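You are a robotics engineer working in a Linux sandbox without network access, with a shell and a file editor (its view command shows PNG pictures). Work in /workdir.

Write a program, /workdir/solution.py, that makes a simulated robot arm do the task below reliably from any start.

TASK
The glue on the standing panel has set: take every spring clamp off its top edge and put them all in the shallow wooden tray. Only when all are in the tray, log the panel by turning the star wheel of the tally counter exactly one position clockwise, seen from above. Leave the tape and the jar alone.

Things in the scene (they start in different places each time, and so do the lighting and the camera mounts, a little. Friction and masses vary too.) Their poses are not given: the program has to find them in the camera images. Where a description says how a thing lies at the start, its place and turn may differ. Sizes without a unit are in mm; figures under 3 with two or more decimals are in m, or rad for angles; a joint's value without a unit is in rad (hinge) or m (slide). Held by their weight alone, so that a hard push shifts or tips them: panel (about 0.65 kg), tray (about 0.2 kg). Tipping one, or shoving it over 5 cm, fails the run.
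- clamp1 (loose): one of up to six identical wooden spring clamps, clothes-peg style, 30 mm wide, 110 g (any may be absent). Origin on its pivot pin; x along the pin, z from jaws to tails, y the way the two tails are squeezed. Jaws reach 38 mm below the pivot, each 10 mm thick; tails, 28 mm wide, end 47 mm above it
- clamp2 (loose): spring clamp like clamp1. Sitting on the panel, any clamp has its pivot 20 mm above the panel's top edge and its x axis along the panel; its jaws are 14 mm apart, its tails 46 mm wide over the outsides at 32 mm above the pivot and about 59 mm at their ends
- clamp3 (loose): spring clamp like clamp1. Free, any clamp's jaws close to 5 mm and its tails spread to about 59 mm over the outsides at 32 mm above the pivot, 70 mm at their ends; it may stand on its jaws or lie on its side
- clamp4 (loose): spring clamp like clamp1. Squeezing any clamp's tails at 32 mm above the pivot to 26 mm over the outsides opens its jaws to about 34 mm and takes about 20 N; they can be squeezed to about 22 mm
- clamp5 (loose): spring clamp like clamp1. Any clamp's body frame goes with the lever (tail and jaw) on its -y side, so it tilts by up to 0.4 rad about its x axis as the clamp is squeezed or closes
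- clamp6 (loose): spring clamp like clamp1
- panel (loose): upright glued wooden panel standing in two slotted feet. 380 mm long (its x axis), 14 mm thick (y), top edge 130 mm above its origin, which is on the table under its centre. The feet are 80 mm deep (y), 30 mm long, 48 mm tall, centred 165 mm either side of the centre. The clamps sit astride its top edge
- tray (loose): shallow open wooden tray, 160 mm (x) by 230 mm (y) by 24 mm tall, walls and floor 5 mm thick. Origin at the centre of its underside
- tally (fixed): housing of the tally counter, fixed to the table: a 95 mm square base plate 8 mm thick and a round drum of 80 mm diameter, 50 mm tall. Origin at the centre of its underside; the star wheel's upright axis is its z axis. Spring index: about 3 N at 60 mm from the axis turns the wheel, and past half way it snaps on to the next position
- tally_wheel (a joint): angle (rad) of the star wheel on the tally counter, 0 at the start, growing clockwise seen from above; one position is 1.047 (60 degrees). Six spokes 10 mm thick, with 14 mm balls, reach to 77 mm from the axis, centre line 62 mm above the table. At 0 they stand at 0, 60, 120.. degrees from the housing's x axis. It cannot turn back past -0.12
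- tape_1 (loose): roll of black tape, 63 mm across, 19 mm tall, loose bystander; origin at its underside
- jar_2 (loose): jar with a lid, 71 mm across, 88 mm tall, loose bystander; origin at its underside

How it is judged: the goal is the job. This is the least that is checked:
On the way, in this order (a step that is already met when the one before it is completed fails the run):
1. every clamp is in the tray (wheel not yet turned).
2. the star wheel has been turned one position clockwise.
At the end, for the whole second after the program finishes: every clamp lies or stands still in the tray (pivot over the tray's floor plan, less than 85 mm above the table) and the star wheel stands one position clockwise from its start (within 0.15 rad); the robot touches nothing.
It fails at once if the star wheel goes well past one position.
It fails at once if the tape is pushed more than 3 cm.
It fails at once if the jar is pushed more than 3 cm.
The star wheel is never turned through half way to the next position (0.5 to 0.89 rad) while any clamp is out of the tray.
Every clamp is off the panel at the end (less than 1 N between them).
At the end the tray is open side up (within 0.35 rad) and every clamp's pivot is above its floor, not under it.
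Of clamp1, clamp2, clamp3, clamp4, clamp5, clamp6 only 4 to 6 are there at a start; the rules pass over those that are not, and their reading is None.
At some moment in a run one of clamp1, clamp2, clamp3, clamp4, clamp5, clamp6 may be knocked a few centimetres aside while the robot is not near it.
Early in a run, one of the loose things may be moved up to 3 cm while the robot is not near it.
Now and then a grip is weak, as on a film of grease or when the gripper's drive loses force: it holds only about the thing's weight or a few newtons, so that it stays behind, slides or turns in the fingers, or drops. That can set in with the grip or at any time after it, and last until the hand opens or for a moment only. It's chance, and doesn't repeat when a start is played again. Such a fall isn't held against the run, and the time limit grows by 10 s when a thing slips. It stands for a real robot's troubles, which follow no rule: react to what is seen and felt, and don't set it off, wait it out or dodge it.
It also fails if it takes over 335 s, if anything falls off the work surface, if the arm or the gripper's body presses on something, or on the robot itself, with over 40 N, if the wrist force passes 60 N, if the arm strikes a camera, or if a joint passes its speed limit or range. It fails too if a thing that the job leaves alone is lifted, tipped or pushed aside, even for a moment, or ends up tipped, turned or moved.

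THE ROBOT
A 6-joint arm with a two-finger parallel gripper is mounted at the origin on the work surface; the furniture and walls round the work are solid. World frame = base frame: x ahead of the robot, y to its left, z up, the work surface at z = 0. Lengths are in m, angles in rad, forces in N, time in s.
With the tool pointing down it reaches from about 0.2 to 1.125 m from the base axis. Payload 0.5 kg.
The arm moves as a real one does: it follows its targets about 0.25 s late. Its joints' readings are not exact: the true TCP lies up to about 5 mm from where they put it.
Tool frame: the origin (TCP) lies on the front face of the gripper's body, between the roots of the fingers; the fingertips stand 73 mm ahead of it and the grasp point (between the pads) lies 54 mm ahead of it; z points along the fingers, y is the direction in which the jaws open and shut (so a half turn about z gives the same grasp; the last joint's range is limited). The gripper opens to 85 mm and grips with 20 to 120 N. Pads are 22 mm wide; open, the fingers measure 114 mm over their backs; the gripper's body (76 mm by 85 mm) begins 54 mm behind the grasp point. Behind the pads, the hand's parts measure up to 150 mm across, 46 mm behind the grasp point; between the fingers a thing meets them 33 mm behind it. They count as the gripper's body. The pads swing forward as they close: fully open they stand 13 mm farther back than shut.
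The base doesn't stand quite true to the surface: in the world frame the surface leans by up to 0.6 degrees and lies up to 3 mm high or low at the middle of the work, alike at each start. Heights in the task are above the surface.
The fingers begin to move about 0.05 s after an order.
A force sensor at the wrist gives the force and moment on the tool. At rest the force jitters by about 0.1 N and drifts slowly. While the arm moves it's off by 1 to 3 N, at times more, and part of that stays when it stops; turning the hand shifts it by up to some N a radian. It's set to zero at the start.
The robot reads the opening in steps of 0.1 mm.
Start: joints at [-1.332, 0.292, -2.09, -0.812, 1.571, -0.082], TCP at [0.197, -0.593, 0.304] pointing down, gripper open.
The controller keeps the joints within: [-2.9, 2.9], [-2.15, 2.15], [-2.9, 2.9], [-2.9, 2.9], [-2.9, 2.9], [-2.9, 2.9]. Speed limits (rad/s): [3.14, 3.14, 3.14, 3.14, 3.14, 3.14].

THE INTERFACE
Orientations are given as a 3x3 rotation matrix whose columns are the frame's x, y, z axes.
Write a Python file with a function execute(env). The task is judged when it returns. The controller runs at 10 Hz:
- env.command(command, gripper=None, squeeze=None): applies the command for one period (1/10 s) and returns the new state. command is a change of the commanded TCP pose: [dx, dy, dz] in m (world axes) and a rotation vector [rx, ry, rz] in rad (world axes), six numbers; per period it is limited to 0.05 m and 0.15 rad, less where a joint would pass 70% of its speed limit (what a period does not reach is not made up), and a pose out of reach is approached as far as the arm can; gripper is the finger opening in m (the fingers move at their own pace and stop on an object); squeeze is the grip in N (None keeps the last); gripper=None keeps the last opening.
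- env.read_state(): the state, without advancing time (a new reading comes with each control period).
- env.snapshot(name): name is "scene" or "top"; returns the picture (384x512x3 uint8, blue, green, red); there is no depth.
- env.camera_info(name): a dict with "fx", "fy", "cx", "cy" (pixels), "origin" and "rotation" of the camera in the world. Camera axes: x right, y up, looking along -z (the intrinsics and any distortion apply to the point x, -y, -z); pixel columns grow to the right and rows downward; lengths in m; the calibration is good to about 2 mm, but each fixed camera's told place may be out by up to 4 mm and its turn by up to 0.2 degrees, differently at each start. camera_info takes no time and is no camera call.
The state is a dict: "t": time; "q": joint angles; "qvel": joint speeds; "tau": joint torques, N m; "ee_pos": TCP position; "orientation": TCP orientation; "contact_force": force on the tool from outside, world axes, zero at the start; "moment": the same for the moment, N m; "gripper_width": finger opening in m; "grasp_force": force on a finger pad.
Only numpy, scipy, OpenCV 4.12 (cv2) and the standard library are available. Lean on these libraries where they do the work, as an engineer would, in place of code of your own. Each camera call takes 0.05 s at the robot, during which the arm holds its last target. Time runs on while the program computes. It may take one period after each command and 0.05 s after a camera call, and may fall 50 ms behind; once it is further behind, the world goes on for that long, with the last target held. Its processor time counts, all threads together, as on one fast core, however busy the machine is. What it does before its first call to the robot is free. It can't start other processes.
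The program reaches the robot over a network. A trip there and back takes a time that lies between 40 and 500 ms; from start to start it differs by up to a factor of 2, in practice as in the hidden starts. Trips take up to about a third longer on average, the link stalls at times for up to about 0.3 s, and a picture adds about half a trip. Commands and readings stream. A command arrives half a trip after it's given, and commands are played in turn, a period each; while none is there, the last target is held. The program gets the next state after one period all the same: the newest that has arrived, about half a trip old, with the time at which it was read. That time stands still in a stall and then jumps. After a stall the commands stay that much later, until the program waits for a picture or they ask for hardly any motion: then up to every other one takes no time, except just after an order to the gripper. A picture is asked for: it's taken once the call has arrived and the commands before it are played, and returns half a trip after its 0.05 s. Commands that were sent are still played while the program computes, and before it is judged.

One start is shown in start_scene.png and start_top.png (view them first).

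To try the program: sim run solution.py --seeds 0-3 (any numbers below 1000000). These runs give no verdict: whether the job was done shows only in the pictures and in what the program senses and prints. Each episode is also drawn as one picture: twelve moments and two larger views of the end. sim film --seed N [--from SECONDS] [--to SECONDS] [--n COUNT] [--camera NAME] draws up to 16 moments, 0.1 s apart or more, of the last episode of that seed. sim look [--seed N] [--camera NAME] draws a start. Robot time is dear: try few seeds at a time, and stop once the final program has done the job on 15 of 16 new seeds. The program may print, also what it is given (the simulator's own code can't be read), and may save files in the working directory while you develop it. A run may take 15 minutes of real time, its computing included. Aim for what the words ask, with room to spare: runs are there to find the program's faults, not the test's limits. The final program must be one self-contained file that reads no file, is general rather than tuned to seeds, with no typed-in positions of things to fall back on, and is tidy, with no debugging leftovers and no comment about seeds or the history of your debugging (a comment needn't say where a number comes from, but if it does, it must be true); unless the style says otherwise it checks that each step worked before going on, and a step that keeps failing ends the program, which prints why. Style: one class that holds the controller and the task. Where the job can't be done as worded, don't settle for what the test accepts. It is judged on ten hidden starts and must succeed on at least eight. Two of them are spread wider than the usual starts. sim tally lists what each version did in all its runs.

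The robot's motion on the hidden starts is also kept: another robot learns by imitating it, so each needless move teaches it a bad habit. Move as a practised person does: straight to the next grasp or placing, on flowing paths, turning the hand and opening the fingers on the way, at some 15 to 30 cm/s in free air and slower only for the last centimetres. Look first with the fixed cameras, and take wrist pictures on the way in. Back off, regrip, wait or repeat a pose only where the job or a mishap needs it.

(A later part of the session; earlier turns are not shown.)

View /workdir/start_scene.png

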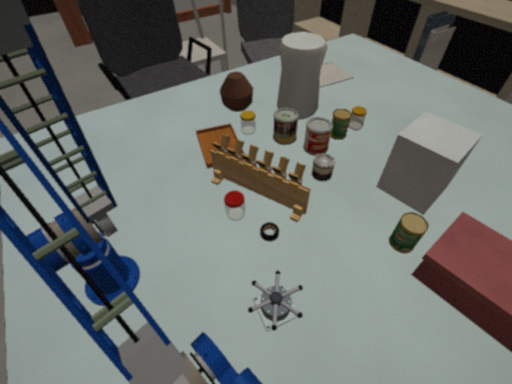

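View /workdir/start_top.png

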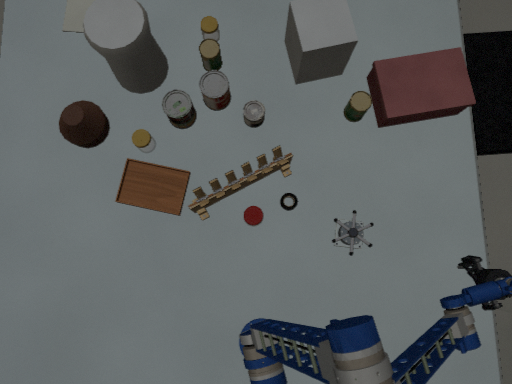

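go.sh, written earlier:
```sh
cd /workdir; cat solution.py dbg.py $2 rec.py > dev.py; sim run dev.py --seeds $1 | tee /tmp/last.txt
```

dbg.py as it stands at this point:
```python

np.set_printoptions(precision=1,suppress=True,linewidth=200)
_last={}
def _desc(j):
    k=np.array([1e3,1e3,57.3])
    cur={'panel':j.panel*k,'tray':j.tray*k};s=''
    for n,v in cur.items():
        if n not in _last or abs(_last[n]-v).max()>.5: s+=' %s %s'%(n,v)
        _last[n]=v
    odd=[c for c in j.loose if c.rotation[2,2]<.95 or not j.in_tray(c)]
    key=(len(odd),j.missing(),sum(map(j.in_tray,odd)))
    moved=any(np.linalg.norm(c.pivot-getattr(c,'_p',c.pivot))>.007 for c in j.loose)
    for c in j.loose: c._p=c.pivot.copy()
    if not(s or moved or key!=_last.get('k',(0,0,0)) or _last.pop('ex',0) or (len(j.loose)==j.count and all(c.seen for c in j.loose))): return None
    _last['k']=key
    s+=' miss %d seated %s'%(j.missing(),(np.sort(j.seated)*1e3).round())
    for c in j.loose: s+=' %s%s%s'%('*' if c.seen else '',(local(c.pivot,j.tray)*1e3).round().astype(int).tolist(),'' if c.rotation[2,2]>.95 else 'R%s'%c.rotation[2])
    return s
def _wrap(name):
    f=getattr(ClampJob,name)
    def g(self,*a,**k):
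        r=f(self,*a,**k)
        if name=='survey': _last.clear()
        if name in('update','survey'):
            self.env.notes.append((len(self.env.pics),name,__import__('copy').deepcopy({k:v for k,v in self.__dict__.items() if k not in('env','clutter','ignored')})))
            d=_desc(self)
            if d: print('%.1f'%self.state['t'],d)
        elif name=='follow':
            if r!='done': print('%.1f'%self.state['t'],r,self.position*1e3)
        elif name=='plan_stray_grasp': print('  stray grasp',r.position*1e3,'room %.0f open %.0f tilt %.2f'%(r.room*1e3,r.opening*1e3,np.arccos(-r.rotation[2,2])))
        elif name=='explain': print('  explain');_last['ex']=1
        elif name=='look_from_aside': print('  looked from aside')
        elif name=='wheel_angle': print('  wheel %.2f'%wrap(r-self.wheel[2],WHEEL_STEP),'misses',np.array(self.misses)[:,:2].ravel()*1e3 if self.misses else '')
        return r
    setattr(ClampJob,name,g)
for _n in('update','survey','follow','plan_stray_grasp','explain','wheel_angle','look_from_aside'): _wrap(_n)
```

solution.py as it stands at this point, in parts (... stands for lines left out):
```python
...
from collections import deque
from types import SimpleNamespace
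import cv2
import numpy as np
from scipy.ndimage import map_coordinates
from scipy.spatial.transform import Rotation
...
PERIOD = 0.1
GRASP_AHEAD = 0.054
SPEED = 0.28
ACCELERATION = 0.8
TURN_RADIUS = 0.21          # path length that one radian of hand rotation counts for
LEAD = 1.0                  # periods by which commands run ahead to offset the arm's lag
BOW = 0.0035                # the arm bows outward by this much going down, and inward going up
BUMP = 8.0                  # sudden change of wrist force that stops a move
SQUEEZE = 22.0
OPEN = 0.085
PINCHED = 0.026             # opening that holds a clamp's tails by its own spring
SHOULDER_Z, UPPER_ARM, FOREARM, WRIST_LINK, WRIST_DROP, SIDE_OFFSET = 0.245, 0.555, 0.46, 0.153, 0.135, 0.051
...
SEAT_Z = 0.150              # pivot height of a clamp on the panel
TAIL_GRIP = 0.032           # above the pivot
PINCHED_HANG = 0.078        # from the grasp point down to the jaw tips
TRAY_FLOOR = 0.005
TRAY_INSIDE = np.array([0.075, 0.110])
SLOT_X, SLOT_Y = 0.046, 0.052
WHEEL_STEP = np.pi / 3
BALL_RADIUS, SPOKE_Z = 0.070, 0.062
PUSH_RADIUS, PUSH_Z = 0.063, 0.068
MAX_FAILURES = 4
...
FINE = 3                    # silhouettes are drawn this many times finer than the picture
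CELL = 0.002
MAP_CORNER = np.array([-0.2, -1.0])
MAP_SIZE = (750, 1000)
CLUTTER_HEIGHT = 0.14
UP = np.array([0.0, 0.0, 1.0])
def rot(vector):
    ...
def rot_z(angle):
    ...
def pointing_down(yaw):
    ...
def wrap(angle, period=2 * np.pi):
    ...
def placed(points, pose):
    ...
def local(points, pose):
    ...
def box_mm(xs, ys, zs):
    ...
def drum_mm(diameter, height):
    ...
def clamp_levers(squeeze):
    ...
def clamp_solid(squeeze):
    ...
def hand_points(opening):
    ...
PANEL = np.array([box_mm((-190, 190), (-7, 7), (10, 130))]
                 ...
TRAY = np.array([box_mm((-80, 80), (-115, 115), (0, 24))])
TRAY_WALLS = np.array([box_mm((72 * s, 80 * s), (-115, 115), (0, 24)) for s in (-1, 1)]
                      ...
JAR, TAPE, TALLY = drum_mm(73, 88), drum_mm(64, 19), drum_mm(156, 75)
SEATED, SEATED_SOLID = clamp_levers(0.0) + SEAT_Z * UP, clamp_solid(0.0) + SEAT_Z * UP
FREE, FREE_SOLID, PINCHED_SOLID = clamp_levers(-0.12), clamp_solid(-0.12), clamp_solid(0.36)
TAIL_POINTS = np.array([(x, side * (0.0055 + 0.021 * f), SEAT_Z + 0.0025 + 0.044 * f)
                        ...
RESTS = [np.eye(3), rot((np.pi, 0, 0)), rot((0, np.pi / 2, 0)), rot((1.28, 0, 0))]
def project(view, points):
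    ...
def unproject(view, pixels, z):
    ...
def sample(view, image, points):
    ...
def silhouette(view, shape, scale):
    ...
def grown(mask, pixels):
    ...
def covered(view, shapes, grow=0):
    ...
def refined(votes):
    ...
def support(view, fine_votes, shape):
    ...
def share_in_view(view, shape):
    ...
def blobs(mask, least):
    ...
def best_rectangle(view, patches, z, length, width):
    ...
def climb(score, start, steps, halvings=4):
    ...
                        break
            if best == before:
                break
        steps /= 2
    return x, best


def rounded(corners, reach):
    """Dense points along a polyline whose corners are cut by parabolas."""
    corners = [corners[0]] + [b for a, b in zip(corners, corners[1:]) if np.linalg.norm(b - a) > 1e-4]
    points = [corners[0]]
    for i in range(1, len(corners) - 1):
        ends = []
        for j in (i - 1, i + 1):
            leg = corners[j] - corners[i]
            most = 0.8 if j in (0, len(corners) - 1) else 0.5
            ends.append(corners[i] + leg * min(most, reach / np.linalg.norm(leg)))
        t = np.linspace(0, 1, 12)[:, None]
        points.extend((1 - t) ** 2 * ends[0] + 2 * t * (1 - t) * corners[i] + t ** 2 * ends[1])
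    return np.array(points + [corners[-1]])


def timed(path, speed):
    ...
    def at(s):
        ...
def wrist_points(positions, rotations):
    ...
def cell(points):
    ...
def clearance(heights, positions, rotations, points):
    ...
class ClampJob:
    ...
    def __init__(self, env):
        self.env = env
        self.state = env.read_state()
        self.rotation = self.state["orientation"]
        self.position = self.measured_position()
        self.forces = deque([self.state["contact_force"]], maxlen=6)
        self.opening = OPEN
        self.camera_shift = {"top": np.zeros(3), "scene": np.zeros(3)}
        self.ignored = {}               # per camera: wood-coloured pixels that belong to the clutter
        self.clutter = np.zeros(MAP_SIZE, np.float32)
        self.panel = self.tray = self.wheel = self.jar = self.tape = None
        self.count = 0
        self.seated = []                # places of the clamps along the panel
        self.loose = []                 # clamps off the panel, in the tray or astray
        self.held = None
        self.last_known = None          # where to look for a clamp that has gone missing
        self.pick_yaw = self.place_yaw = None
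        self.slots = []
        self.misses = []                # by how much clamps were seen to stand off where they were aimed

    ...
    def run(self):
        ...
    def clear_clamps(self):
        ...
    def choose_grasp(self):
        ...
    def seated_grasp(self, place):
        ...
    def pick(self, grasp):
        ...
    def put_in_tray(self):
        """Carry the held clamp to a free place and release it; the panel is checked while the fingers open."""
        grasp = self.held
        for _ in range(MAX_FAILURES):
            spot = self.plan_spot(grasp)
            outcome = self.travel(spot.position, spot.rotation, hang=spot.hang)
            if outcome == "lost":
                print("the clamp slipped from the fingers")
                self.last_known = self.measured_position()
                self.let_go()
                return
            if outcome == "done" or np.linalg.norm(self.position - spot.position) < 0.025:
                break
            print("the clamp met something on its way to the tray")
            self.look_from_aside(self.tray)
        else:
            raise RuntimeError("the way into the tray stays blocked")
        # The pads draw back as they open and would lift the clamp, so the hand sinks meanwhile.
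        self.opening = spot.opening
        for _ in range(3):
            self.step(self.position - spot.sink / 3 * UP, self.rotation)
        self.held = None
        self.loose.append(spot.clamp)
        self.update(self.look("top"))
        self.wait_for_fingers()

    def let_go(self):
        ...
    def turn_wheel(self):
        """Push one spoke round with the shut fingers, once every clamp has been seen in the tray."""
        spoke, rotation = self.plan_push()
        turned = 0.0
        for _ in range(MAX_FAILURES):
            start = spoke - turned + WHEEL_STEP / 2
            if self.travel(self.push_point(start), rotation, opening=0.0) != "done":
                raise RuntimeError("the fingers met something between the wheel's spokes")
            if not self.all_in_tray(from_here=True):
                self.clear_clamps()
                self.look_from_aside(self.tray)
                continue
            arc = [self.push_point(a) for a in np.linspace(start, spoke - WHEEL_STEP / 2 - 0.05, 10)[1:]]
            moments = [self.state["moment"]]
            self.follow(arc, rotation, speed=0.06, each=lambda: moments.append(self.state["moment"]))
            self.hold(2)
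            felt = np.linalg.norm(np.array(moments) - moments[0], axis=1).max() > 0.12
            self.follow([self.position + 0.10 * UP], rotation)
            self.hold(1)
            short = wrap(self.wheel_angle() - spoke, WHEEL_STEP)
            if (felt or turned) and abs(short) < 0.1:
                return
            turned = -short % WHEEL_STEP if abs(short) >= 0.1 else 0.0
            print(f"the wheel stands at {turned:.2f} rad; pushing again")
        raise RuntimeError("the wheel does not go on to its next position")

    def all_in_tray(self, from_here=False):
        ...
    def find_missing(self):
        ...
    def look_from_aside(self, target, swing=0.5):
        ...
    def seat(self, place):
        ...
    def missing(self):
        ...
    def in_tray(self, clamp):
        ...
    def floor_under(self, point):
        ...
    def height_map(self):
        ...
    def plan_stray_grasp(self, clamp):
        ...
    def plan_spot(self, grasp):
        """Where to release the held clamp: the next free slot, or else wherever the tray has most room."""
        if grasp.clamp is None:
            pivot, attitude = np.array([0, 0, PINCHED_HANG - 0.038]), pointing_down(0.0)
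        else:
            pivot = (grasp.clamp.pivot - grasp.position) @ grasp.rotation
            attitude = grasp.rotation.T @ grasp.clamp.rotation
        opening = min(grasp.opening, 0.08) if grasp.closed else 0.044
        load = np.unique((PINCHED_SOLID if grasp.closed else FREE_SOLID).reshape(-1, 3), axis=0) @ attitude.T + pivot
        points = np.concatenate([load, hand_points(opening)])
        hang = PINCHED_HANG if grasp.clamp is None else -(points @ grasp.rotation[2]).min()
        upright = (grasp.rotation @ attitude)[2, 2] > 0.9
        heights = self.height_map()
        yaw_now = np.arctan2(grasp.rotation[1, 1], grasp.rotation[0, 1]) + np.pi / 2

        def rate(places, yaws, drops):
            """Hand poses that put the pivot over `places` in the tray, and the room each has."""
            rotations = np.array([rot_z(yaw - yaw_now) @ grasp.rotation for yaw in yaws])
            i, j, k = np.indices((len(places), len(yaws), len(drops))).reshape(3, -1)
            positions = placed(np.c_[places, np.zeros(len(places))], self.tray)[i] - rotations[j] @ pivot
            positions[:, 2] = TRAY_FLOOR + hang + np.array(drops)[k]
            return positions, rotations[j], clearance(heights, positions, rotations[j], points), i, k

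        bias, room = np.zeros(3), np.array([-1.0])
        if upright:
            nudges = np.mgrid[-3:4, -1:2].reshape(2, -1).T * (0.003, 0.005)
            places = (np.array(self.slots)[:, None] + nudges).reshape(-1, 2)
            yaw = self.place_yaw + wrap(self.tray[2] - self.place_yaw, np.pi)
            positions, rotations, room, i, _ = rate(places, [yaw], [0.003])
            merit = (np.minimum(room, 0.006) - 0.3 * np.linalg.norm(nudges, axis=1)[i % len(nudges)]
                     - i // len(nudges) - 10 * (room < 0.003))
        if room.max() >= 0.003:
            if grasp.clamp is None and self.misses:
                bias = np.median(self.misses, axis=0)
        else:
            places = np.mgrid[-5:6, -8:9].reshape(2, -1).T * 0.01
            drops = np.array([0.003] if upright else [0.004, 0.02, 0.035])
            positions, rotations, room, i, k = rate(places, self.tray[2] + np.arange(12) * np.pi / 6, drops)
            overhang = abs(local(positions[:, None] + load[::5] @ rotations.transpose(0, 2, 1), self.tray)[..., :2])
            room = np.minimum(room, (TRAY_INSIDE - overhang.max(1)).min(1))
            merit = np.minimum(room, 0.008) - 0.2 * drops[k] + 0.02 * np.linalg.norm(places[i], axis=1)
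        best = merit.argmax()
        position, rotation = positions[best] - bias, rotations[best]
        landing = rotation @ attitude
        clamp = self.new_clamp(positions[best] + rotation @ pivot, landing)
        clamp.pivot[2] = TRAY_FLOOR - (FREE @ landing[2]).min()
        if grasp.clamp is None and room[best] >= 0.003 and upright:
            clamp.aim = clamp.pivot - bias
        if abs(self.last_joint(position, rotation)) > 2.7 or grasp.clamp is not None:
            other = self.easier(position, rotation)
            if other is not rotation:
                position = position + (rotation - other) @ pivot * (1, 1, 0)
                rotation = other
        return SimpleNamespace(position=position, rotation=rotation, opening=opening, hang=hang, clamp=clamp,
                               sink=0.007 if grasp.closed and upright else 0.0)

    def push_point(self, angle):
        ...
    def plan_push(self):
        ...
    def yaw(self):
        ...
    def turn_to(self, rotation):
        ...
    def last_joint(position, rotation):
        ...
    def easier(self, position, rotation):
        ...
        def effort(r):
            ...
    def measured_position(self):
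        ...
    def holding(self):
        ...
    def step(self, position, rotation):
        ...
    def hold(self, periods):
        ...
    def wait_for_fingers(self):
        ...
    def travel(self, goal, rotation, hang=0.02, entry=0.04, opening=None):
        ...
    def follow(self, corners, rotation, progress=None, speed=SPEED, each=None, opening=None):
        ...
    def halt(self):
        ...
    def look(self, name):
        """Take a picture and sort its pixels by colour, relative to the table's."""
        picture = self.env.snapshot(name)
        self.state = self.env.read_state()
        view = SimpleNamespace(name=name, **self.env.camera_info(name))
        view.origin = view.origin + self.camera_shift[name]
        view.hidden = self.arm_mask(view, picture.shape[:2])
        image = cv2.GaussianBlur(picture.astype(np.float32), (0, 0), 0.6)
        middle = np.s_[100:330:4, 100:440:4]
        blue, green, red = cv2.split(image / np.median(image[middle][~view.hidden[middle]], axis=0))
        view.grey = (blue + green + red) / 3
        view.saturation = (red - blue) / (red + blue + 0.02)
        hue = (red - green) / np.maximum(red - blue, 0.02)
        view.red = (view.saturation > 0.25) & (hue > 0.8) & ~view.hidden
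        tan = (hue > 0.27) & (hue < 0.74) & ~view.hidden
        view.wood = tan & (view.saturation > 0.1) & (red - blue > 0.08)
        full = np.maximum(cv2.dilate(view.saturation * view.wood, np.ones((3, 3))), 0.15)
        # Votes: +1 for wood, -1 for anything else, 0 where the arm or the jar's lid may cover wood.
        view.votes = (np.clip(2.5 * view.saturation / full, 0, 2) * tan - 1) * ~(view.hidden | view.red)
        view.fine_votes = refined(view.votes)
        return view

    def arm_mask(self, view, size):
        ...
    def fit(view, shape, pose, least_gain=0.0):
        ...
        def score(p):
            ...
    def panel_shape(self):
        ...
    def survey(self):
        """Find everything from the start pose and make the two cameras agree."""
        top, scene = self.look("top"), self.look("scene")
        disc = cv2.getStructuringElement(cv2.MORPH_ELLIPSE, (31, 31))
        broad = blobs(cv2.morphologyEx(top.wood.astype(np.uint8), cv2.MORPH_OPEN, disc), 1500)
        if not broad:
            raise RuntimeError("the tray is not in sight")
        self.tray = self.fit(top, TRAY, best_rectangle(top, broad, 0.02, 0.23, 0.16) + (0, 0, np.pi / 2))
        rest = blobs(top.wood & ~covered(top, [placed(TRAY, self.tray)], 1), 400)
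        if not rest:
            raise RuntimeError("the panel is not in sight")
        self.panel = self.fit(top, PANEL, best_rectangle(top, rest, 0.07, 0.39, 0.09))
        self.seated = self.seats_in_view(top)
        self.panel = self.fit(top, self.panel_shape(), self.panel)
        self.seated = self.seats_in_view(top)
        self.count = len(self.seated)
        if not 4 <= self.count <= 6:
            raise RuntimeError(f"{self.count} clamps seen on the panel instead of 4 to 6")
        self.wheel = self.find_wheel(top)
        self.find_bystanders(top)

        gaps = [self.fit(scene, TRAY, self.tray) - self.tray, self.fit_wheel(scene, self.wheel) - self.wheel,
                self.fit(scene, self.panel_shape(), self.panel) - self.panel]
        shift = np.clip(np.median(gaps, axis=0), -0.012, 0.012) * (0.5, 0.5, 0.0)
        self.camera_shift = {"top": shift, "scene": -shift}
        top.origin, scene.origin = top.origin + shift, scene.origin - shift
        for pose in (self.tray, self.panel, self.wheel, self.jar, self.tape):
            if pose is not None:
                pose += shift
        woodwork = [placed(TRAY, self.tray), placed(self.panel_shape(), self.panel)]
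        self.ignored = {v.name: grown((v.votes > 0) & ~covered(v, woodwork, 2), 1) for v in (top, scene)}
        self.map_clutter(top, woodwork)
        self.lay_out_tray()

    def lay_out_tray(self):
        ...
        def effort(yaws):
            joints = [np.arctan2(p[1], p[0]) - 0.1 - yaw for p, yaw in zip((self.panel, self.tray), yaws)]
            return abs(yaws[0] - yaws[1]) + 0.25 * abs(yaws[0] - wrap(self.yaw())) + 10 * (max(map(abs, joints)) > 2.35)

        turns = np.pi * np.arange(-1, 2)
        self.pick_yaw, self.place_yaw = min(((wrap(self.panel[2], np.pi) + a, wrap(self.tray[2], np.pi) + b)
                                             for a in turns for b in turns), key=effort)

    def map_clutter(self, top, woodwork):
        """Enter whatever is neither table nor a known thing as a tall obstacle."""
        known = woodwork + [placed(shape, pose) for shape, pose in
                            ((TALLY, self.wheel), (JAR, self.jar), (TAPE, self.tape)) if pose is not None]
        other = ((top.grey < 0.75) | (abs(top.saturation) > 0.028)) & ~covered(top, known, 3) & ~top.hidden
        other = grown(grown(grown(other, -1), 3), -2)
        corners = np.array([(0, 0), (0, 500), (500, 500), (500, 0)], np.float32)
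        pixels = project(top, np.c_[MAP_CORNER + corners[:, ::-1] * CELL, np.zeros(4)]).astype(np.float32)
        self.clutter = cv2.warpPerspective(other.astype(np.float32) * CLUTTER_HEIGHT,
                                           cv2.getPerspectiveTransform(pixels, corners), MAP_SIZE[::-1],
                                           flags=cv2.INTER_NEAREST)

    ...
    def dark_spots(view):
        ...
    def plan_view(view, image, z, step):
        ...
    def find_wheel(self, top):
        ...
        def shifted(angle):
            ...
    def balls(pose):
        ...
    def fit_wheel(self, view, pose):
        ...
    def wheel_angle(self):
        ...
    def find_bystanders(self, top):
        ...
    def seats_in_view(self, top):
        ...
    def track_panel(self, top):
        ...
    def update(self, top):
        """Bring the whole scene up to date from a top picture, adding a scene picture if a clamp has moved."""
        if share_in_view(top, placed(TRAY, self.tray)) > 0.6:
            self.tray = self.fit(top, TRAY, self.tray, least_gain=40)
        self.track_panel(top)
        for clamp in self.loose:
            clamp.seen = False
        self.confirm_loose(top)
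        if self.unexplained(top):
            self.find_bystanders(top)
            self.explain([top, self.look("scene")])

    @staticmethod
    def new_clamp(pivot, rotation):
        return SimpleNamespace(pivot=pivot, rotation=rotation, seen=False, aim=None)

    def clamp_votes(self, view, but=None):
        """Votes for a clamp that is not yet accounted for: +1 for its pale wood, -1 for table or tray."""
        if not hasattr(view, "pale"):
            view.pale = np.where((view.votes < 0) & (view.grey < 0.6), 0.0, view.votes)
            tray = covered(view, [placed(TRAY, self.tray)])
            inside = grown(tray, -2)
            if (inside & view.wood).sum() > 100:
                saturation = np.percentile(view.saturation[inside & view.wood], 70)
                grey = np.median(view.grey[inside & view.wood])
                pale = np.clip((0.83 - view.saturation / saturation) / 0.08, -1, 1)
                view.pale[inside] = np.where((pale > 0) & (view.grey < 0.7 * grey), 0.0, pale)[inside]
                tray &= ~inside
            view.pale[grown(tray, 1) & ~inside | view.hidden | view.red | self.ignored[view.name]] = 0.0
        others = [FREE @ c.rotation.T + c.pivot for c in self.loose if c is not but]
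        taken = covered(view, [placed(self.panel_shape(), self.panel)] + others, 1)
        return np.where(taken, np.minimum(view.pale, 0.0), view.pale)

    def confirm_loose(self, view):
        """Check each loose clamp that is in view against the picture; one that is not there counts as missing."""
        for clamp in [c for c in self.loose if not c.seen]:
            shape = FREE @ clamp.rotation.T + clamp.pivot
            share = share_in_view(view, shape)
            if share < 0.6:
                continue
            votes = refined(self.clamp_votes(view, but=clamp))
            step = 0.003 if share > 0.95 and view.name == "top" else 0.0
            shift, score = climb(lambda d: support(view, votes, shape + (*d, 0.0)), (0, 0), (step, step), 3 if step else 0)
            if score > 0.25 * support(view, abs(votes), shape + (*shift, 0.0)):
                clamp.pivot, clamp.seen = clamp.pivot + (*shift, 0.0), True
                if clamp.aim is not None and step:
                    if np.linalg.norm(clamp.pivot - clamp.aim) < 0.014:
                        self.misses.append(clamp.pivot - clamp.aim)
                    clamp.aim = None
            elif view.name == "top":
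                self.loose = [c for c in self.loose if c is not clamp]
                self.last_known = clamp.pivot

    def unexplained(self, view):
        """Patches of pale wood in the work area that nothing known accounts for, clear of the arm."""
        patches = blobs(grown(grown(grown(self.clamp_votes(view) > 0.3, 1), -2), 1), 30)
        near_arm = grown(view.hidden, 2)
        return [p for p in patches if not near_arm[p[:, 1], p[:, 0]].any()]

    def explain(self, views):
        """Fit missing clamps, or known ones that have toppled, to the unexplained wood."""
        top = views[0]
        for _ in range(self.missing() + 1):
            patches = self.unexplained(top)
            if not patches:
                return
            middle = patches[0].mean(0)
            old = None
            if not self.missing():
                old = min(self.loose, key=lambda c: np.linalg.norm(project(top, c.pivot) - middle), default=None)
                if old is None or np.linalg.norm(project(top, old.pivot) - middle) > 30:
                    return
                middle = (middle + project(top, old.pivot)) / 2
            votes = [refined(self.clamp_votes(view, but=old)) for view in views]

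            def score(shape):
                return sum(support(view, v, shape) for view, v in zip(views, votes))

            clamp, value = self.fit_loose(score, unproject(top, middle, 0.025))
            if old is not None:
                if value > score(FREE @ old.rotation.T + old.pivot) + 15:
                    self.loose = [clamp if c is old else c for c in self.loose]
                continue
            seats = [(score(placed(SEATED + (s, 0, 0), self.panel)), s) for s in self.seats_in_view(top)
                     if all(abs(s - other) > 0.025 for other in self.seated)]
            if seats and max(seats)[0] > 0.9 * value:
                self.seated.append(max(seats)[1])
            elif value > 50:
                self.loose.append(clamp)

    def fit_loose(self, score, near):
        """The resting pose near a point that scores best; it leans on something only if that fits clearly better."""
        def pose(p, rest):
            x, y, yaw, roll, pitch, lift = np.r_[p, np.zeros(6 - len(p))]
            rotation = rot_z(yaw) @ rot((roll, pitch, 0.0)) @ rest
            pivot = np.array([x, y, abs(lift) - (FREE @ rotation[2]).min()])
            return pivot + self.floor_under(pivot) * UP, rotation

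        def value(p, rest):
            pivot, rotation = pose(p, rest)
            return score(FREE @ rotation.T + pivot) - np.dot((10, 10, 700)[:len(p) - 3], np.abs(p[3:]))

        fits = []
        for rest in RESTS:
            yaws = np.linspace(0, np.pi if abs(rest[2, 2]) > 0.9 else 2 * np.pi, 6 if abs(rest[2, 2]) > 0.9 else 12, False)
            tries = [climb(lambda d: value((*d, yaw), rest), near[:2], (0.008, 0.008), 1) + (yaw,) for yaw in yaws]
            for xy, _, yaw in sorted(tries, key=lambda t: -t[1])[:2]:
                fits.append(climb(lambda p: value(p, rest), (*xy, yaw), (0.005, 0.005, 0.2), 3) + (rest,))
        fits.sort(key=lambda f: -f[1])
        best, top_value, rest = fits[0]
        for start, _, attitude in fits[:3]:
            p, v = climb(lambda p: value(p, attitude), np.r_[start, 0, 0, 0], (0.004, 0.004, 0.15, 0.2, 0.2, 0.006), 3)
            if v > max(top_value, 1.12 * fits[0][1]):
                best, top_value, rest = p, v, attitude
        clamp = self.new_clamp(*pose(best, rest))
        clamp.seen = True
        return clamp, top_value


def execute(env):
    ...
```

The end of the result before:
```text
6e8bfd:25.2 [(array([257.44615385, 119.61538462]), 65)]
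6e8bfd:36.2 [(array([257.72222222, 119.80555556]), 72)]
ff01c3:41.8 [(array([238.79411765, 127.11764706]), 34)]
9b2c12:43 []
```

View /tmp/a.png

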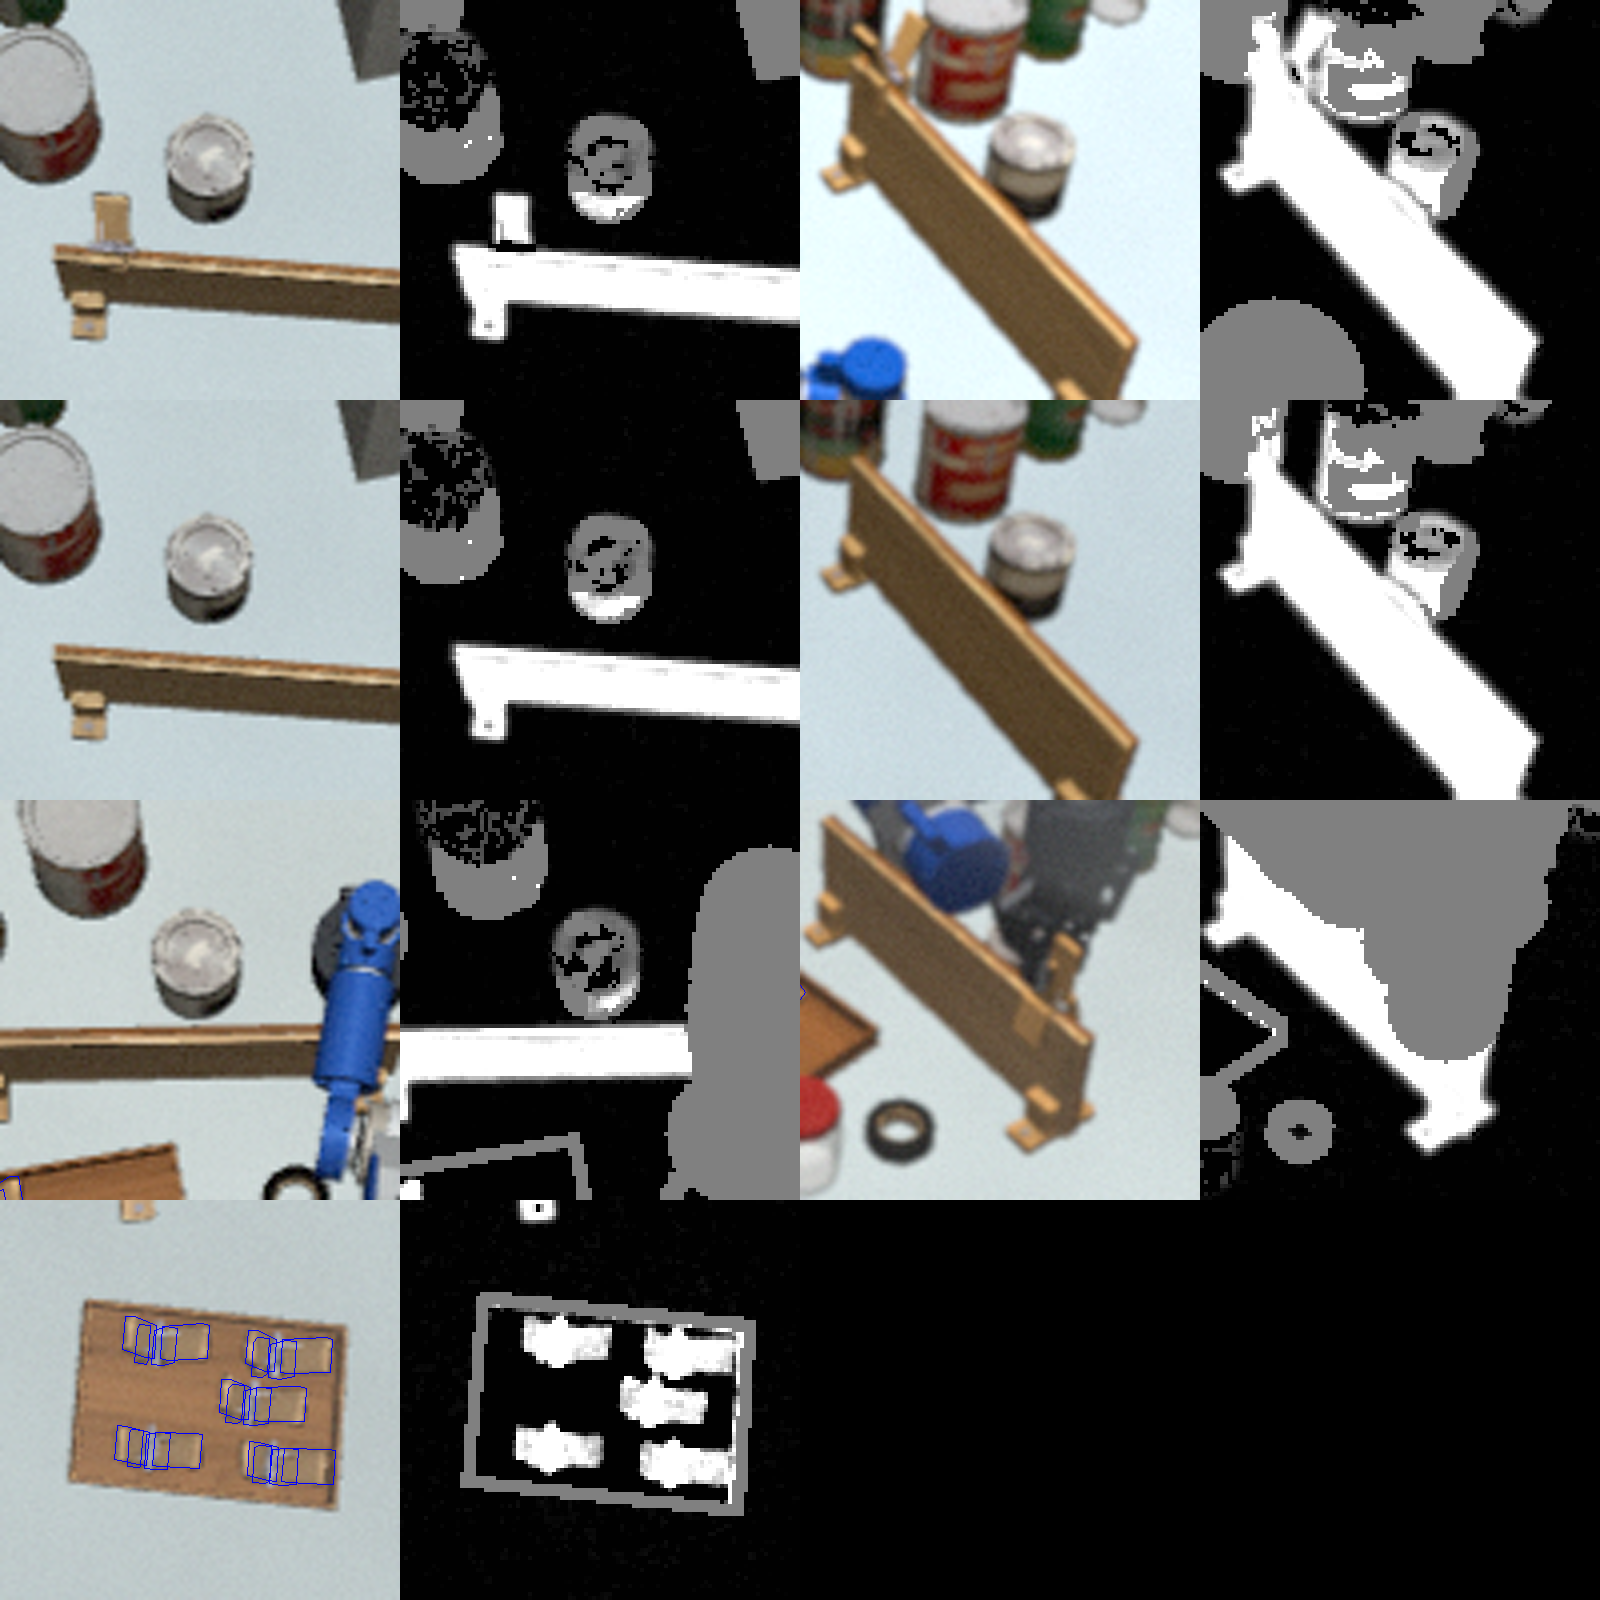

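```bash
cd /workdir; cat > ed.py <<'E'
s=open('/workdir/solution.py').read()
def rep(a,b):
    global s
    assert s.count(a)==1,(a,s.count(a)); s=s.replace(a,b)
def between(a,b,new):
    global s
    i=s.index(a);j=s.index(b,i);s=s[:i]+new+s[j:]
def save(): open('/workdir/solution.py','w').write(s)
E
python3 - <<'E'
from ed import *
rep("""        self.clutter = np.zeros(MAP_SIZE, np.float32)
""","""        self.wood_saturation = {}       # per camera, as measured on the panel
        self.foreign = False            # top pixels that show neither table nor a known thing
        self.clutter = np.zeros(MAP_SIZE, np.float32)
""")
rep("np.ones((3, 3))), 0.15)","np.ones((3, 3))),\n                          self.wood_saturation.get(name, 0.15))")
rep("""        self.map_clutter(top, woodwork)
""","""        self.wood_saturation = {v.name: np.median(v.saturation[covered(v, [placed(PANEL, self.panel)], -1)])
                                for v in (top, scene)}
        self.map_clutter(top)
""")
between("    def map_clutter","        corners = np.array([(0, 0)",'''    def map_clutter(self, top):
        """Enter whatever is neither table nor a known thing as a tall obstacle."""
        things = ((TRAY, self.tray), (self.panel_shape(), self.panel), (TALLY, self.wheel), (JAR, self.jar),
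                  (TAPE, self.tape))
        known = [placed(shape, pose) for shape, pose in things if pose is not None] + [c.shape for c in self.loose]
        unseen = covered(top, known, 3) | top.hidden | grown((top.votes > 0.3) & ~self.ignored["top"], 3)
        self.foreign = np.where(unseen, self.foreign, (top.grey < 0.75) | (abs(top.saturation) > 0.028))
        other = grown(grown(grown(self.foreign, -1), 4), -3)
''')
between("        if self.unexplained(top):","    def clamp_votes",'''        if self.unexplained(top):
            self.find_bystanders(top)
            self.explain([top, self.look("scene")])
            self.map_clutter(top)

''')
rep("def rounded(",'''def free_clamp(pivot, rotation, seen=False):
    """A clamp off the panel. `aim` is where it was meant to stand, until it has been seen there."""
    return SimpleNamespace(pivot=pivot, rotation=rotation, shape=FREE @ rotation.T + pivot, seen=seen, aim=None)


def rounded(''')
rep("""        clamp = self.new_clamp(positions[best] + rotation @ pivot, landing)
        clamp.pivot[2] = TRAY_FLOOR - (FREE @ landing[2]).min()
""","""        clamp = free_clamp(np.r_[(positions[best] + rotation @ pivot)[:2], TRAY_FLOOR - (FREE @ landing[2]).min()],
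                           landing)
""")
rep("others = [FREE @ c.rotation.T + c.pivot for c","others = [c.shape for c")
between("        for clamp in [c for c in self.loose if not c.seen]:","    def explain",'''        for clamp in [c for c in self.loose if not c.seen]:
            share = share_in_view(view, clamp.shape)
            if share < 0.6:
                continue
            votes = refined(self.clamp_votes(view, but=clamp))
            measurable = share > 0.95 and view.name == "top"

            def moved(d):
                return free_clamp(clamp.pivot + (d[0], d[1], 0.0), rot_z(d[2]) @ clamp.rotation, seen=True)

            change, score = climb(lambda d: support(view, votes, moved(d).shape) - 15 * abs(d[2]), (0, 0, 0),
                                  (0.004, 0.004, 0.3), 3 if measurable else 0)
            found = moved(change)
            if score > 0.35 * support(view, abs(votes), found.shape):
                if not measurable:
                    found.aim = clamp.aim
                elif clamp.aim is not None and np.linalg.norm(found.pivot - clamp.aim) < 0.016:
                    self.misses.append(found.pivot - clamp.aim)
                self.loose = [found if c is clamp else c for c in self.loose]
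            elif view.name == "top":
                self.loose = [c for c in self.loose if c is not clamp]
                self.last_known = clamp.pivot

    def unexplained(self, view):
        """Patches of pale wood, clear of the arm, that may be a missing clamp or a known one that has moved."""
        patches = blobs(grown(grown(grown(self.clamp_votes(view) > 0.3, 1), -2), 1), 30)
        near_arm = grown(view.hidden, 2)
        return [p for p in patches if not near_arm[p[:, 1], p[:, 0]].any()
                and (self.missing() or any(np.linalg.norm(project(view, c.pivot) - p.mean(0)) < 30 for c in self.loose))]

''')
rep("""middle), default=None)
                if old is None or np.linalg.norm(project(top, old.pivot) - middle) > 30:
                    return
""","""middle))
""")
rep("score(FREE @ old.rotation.T + old.pivot)","score(old.shape)")
rep("""        clamp = self.new_clamp(*pose(best, rest))
        clamp.seen = True
        return clamp, top_value""","        return free_clamp(*pose(best, rest), seen=True), top_value")
rep("for _ in range(MAX_FAILURES):\n            spot =","for attempt in range(MAX_FAILURES):\n            spot =")
rep("spot.position) < 0.025:","spot.position) < (0.045 if attempt else 0.015):")
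save()
E
python3 - <<'E'
s=open('/workdir/dbg.py').read()
s=s.replace("""    moved=any(np.linalg.norm(c.pivot-getattr(c,'_p',c.pivot))>.007 for c in j.loose)
    for c in j.loose: c._p=c.pivot.copy()
""","""    P=[c.pivot for c in j.loose];moved=any(np.linalg.norm(a-b)>.012 for a,b in zip(P,_last.get('P',[])));_last['P']=P
""")
open('/workdir/dbg.py','w').write(s)
E
cat > drop.py <<'E'

_put=ClampJob.put_in_tray
def _p(self):
    e=self.env;e.n=getattr(e,'n',-1)+1
    if not hasattr(e,'cmd0'):
        e.cmd0=e.command;e.k=-99
        e.rng=np.random.default_rng(int(abs(self.panel[0])*1e4))
        e.drops={int(i):int(e.rng.choice(_WHEN)) for i in e.rng.choice(self.count+1,_N,replace=False)}
        def cmd(c,gripper=None,squeeze=None):
            e.k-=1
            return e.cmd0(c,gripper=.085 if -5<e.k<=0 else gripper,squeeze=squeeze)
        e.command=cmd
    if e.n in e.drops: e.k=e.drops[e.n];print('FORCED DROP carry',e.n,'step',e.k)
    _put(self)
    if e.k>0: e.k=-99
ClampJob.put_in_tray=_p
E
(echo; echo '_WHEN=[2,4,6,8,10,13,16];_N=2'; cat drop.py) > d1.py; bash go.sh 8-11 d1.py
```

View /tmp/ends.png

```text
seed 8: ran (79.81 s, 2.34 s of it while the program computed)
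  peaks (forces smoothed over 0.04 s; joint_speed as a share of its limit): {'wrist_N': 18.47, 'joint_speed': 0.4}
  printed:
    0.3  panel [541.6  74.   99.9] tray [ 509.3 -255.2  176.1] miss 0 seated [-144.  -85.  -32.   24.   83.  137.]
    FORCED DROP carry 1 step 8
    14.2 lost [ 480.5 -243.   222.4]
    the clamp slipped from the fingers
    16.8  miss 1 seated [-32.  24.  83. 137.] *[7, 48, 45]
      looked from aside
      explain
    18.9  miss 0 seated [-32.  24.  82. 137.] *[7, 48, 45] *[257, -170, 15]R[-1.  0.  0.]
      looked from aside
      stray grasp [249.  -66.   28.1] room 10 open 56 tilt 0.50
    21.9  miss 0 seated [-32.  24.  82. 137.] *[7, 48, 45]
    23.2 bump [248.6 -66.5  33.1]
    the clamp met something on its way to the tray
    25.4  miss 0 seated [-32.  24.  82. 137.] *[7, 48, 45]
      looked from aside
    28.2  miss 0 seated [-32.  24.  82. 137.] *[7, 48, 45] [20, -60, 20]R[-1. -0.  0.]
    FORCED DROP carry 5 step 8
    48.6 lost [ 556.9 -123.   245.6]
    the clamp slipped from the fingers
      explain
    51.5  miss 0 seated [137.] *[9, 50, 45] *[25, -58, 20]R[-1. -0.  0.] *[51, 52, 45] *[-46, 53, 45] *[82, -221, 24]R[-1.  -0.3  0. ]
      looked from aside
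      stray grasp [440.5 -44.6  28.1] room -5 open 56 tilt 0.50
    53.7  miss 0 seated [] *[8, 50, 45] *[24, -58, 20]R[-1. -0.  0.] *[51, 52, 45] *[-47, 53, 45] *[81, -221, 24]R[-1.  -0.3  0. ]
      stray grasp [441.5 -44.6  28.1] room -5 open 56 tilt 0.50
    60.8  miss 0 seated [] *[8, 50, 45] [24, -58, 20]R[-1. -0.  0.] [51, 52, 45] *[-47, 53, 45] *[-54, -46, 45]
    62.1 bump [440.9 -44.5  33.5]
    the clamp met something on its way to the tray
      looked from aside
    67.4  miss 0 seated [] [9, 50, 45] [25, -59, 20]R[-1. -0.  0.] [51, 52, 45] [-47, 53, 45] [-54, -46, 45] [40, -70, 29]R[-1.  -0.3  0. ]
    70.5  miss 1 seated [] *[8, 50, 45] *[51, 52, 45] *[-46, 53, 45] *[-54, -46, 45] *[32, -60, 29]R[-1.  -0.3  0. ]
      looked from aside
      looked from aside
      looked from aside
    stopped: 1 clamp(s) cannot be found
    REC 20d208
seed 9: ran (46.34 s, 0.53 s of it while the program computed)
  peaks (forces smoothed over 0.04 s; joint_speed as a share of its limit): {'wrist_N': 3.09, 'joint_speed': 0.41}
  printed:
    0.3  panel [585.2  48.6 106.1] tray [ 493.9 -209.8  191.9] miss 0 seated [-138.  -83.  -26.   31.  142.]
    FORCED DROP carry 0 step 16
    8.1 lost [ 502.2 -259.5   85.7]
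    the clamp slipped from the fingers
      explain
    11.1  miss 0 seated [-83. -26.  31. 142.] *[-19, 60, 28]R[0.  1.  0.3]
      looked from aside
    13.8  miss 0 seated [-26.  31. 142.] *[-21, 58, 28]R[0.  1.  0.3]
    41.9  miss 0 seated [] *[-21, 58, 28]R[0.  1.  0.3] *[50, 45, 45] *[45, -50, 45] *[-4, -49, 45] *[-41, -68, 45]
      wheel 0.01 misses [-5.   6.  -4.   4.  -1.5  2. ]
    44.9  miss 0 seated [] *[-21, 58, 28]R[0.  1.  0.3] *[50, 45, 45] *[45, -50, 45] *[-3, -49, 45] *[-41, -68, 45]
    done: 5 clamps in the tray, wheel turned one position
    REC 9b2c12
seed 10: ran (81.71 s, 1.97 s of it while the program computed)
  peaks (forces smoothed over 0.04 s; joint_speed as a share of its limit): {'wrist_N': 31.98, 'joint_speed': 0.43}
  printed:
    0.4  panel [627.1 -20.6  82.2] tray [445.1 325.  189.7] miss 0 seated [-139.  -83.  -27.   25.   84.  139.]
    FORCED DROP carry 4 step 13
    39.1 lost [454.2 265.1 196.3]
    the clamp slipped from the fingers
      explain
    41.7  miss 0 seated [-139.] *[0, -48, 45] *[45, -55, 45] *[-47, -53, 45] *[48, 54, 45] *[-6, 193, 23]R[0.  1.  0.3]
      looked from aside
      stray grasp [499.1 125.   25. ] room 10 open 56 tilt 0.00
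    44.7  miss 0 seated [-139.] [0, -48, 45] [45, -55, 45] *[-47, -53, 45] [48, 54, 45]
    47.2  miss 0 seated [-139.] *[0, -48, 45] [45, -55, 45] *[-47, -54, 45] [48, 54, 45] [-40, 60, 28]R[0.  1.  0.3]
    51.4  miss 0 seated [] *[0, -48, 45] *[46, -55, 45] *[-47, -54, 45] *[48, 54, 45] *[-39, 63, 28]R[0.  1.  0.3]
    FORCED DROP carry 6 step 6
    53.5 lost [491.  156.9 213.1]
    the clamp slipped from the fingers
      explain
    55.9  miss 0 seated [] [0, -48, 45] [46, -55, 45] [-47, -54, 45] *[48, 54, 45] *[-40, 62, 28]R[0.  1.  0.3] *[-47, 454, 15]R[-1.  0.  0.]
      looked from aside
      stray grasp [ 538.5 -126.4   27.2] room 7 open 85 tilt 0.25
    59.3  miss 0 seated [] *[0, -48, 45] *[46, -55, 45] *[-47, -54, 45] *[48, 54, 45] *[-39, 63, 28]R[0.  1.  0.3]
    60.7 bump [ 541.9 -128.7   35.7]
    the clamp met something on its way to the tray
    65.1  panel [638.6 -24.1  84.2] miss 0 seated [] *[0, -48, 45] *[46, -56, 45] *[-47, -54, 45] *[48, 54, 45] *[-39, 63, 28]R[0.  1.  0.3]
      looked from aside
    68.2 bump [429.3 214.6 109.8]
    the clamp met something on its way to the tray
    70.8  miss 0 seated [] *[0, -48, 45] *[45, -55, 45] *[-47, -54, 45] *[61, 59, 45] *[-39, 63, 28]R[0.  1.  0.3]
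      looked from aside
    73.9  miss 0 seated [] *[0, -48, 45] *[45, -55, 45] *[-47, -54, 45] *[61, 59, 45] [-39, 63, 28]R[0.  1.  0.3] [0, 70, 20]R[-1.  0.  0.]
    77.2  miss 0 seated [] *[0, -48, 45] *[46, -56, 45] *[-47, -54, 45] *[61, 59, 45] *[-40, 65, 28]R[0.  1.  0.3] *[-6, 90, 20]R[-1.  0.  0.]
      wheel 0.00 misses [ 1. -4.  1. -2.  2. -1. -1. -4.]
    80.3  miss 0 seated [] *[0, -48, 45] *[46, -56, 45] *[-47, -54, 45] *[61, 59, 45] *[-38, 64, 28]R[0.  1.  0.3] *[-6, 90, 20]R[-1.  0.  0.]
    done: 6 clamps in the tray, wheel turned one position
    REC 20d208
seed 11: ran (58.03 s, 1.88 s of it while the program computed)
  peaks (forces smoothed over 0.04 s; joint_speed as a share of its limit): {'wrist_N': 11.17, 'joint_speed': 0.34}
  printed:
    0.3  panel [647.  -46.5  64. ] tray [ 320.3 -283.3  169.4] miss 0 seated [-143.  -85.   79.  142.]
    FORCED DROP carry 0 step 8
    7.6 lost [ 378.8 -291.1  180.5]
    the clamp slipped from the fingers
      explain
    10.2  tray [ 292.3 -282.8  184.3] miss 0 seated [-85.  79. 142.] *[-175, -39, 15]R[-1.  0.  0.]
      looked from aside
      stray grasp [ 472.9 -217.1   25. ] room 10 open 56 tilt 0.00
    12.7  miss 0 seated [-85.  79. 142.]
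    FORCED DROP carry 1 step 16
    14.0 bump [ 473.3 -217.8   30.3]
    the clamp met something on its way to the tray
    15.9  miss 0 seated [-85.  79. 142.]
      looked from aside
    16.5 lost [ 482.  -145.3  224.9]
    the clamp slipped from the fingers
      explain
    19.2  miss 0 seated [-85.  79. 142.] *[-178, -97, 15]R[-1.  0.  0.]
      looked from aside
      stray grasp [ 472.9 -160.8   25. ] room 11 open 56 tilt 0.00
    21.8  miss 0 seated [-85.  79. 142.]
    23.0 bump [ 473.2 -161.5   30.2]
    the clamp met something on its way to the tray
    24.7  miss 0 seated [-85.  79. 142.]
      looked from aside
    27.4  miss 0 seated [-85.  79. 142.] [-20, -60, 20]R[-1.  0.  0.]
    50.2  panel [644.5 -45.5  64. ] miss 0 seated [] [-21, -58, 20]R[-1.  0.  0.] [2, 53, 45] [45, 54, 45] [-46, 52, 45]
    53.6  miss 0 seated [] *[-21, -59, 20]R[-1.  0.  0.] *[2, 53, 45] *[45, 54, 45] *[-45, 51, 45]
      wheel 0.01 misses [-2.  -1.  -1.  -3.  -2.5 -1. ]
    56.6  miss 0 seated [] *[-21, -59, 20]R[-1.  0.  0.] *[2, 53, 45] *[45, 54, 45] *[-45, 51, 45]
    done: 4 clamps in the tray, wheel turned one position
    REC 028fcd
seed 8 drawn, picture: /workdir/pics/film_33_8.png
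seed 9 drawn, picture: /workdir/pics/film_33_9.png
seed 10 drawn, picture: /workdir/pics/film_33_10.png
seed 11 drawn, picture: /workdir/pics/film_33_11.png
4 run
```

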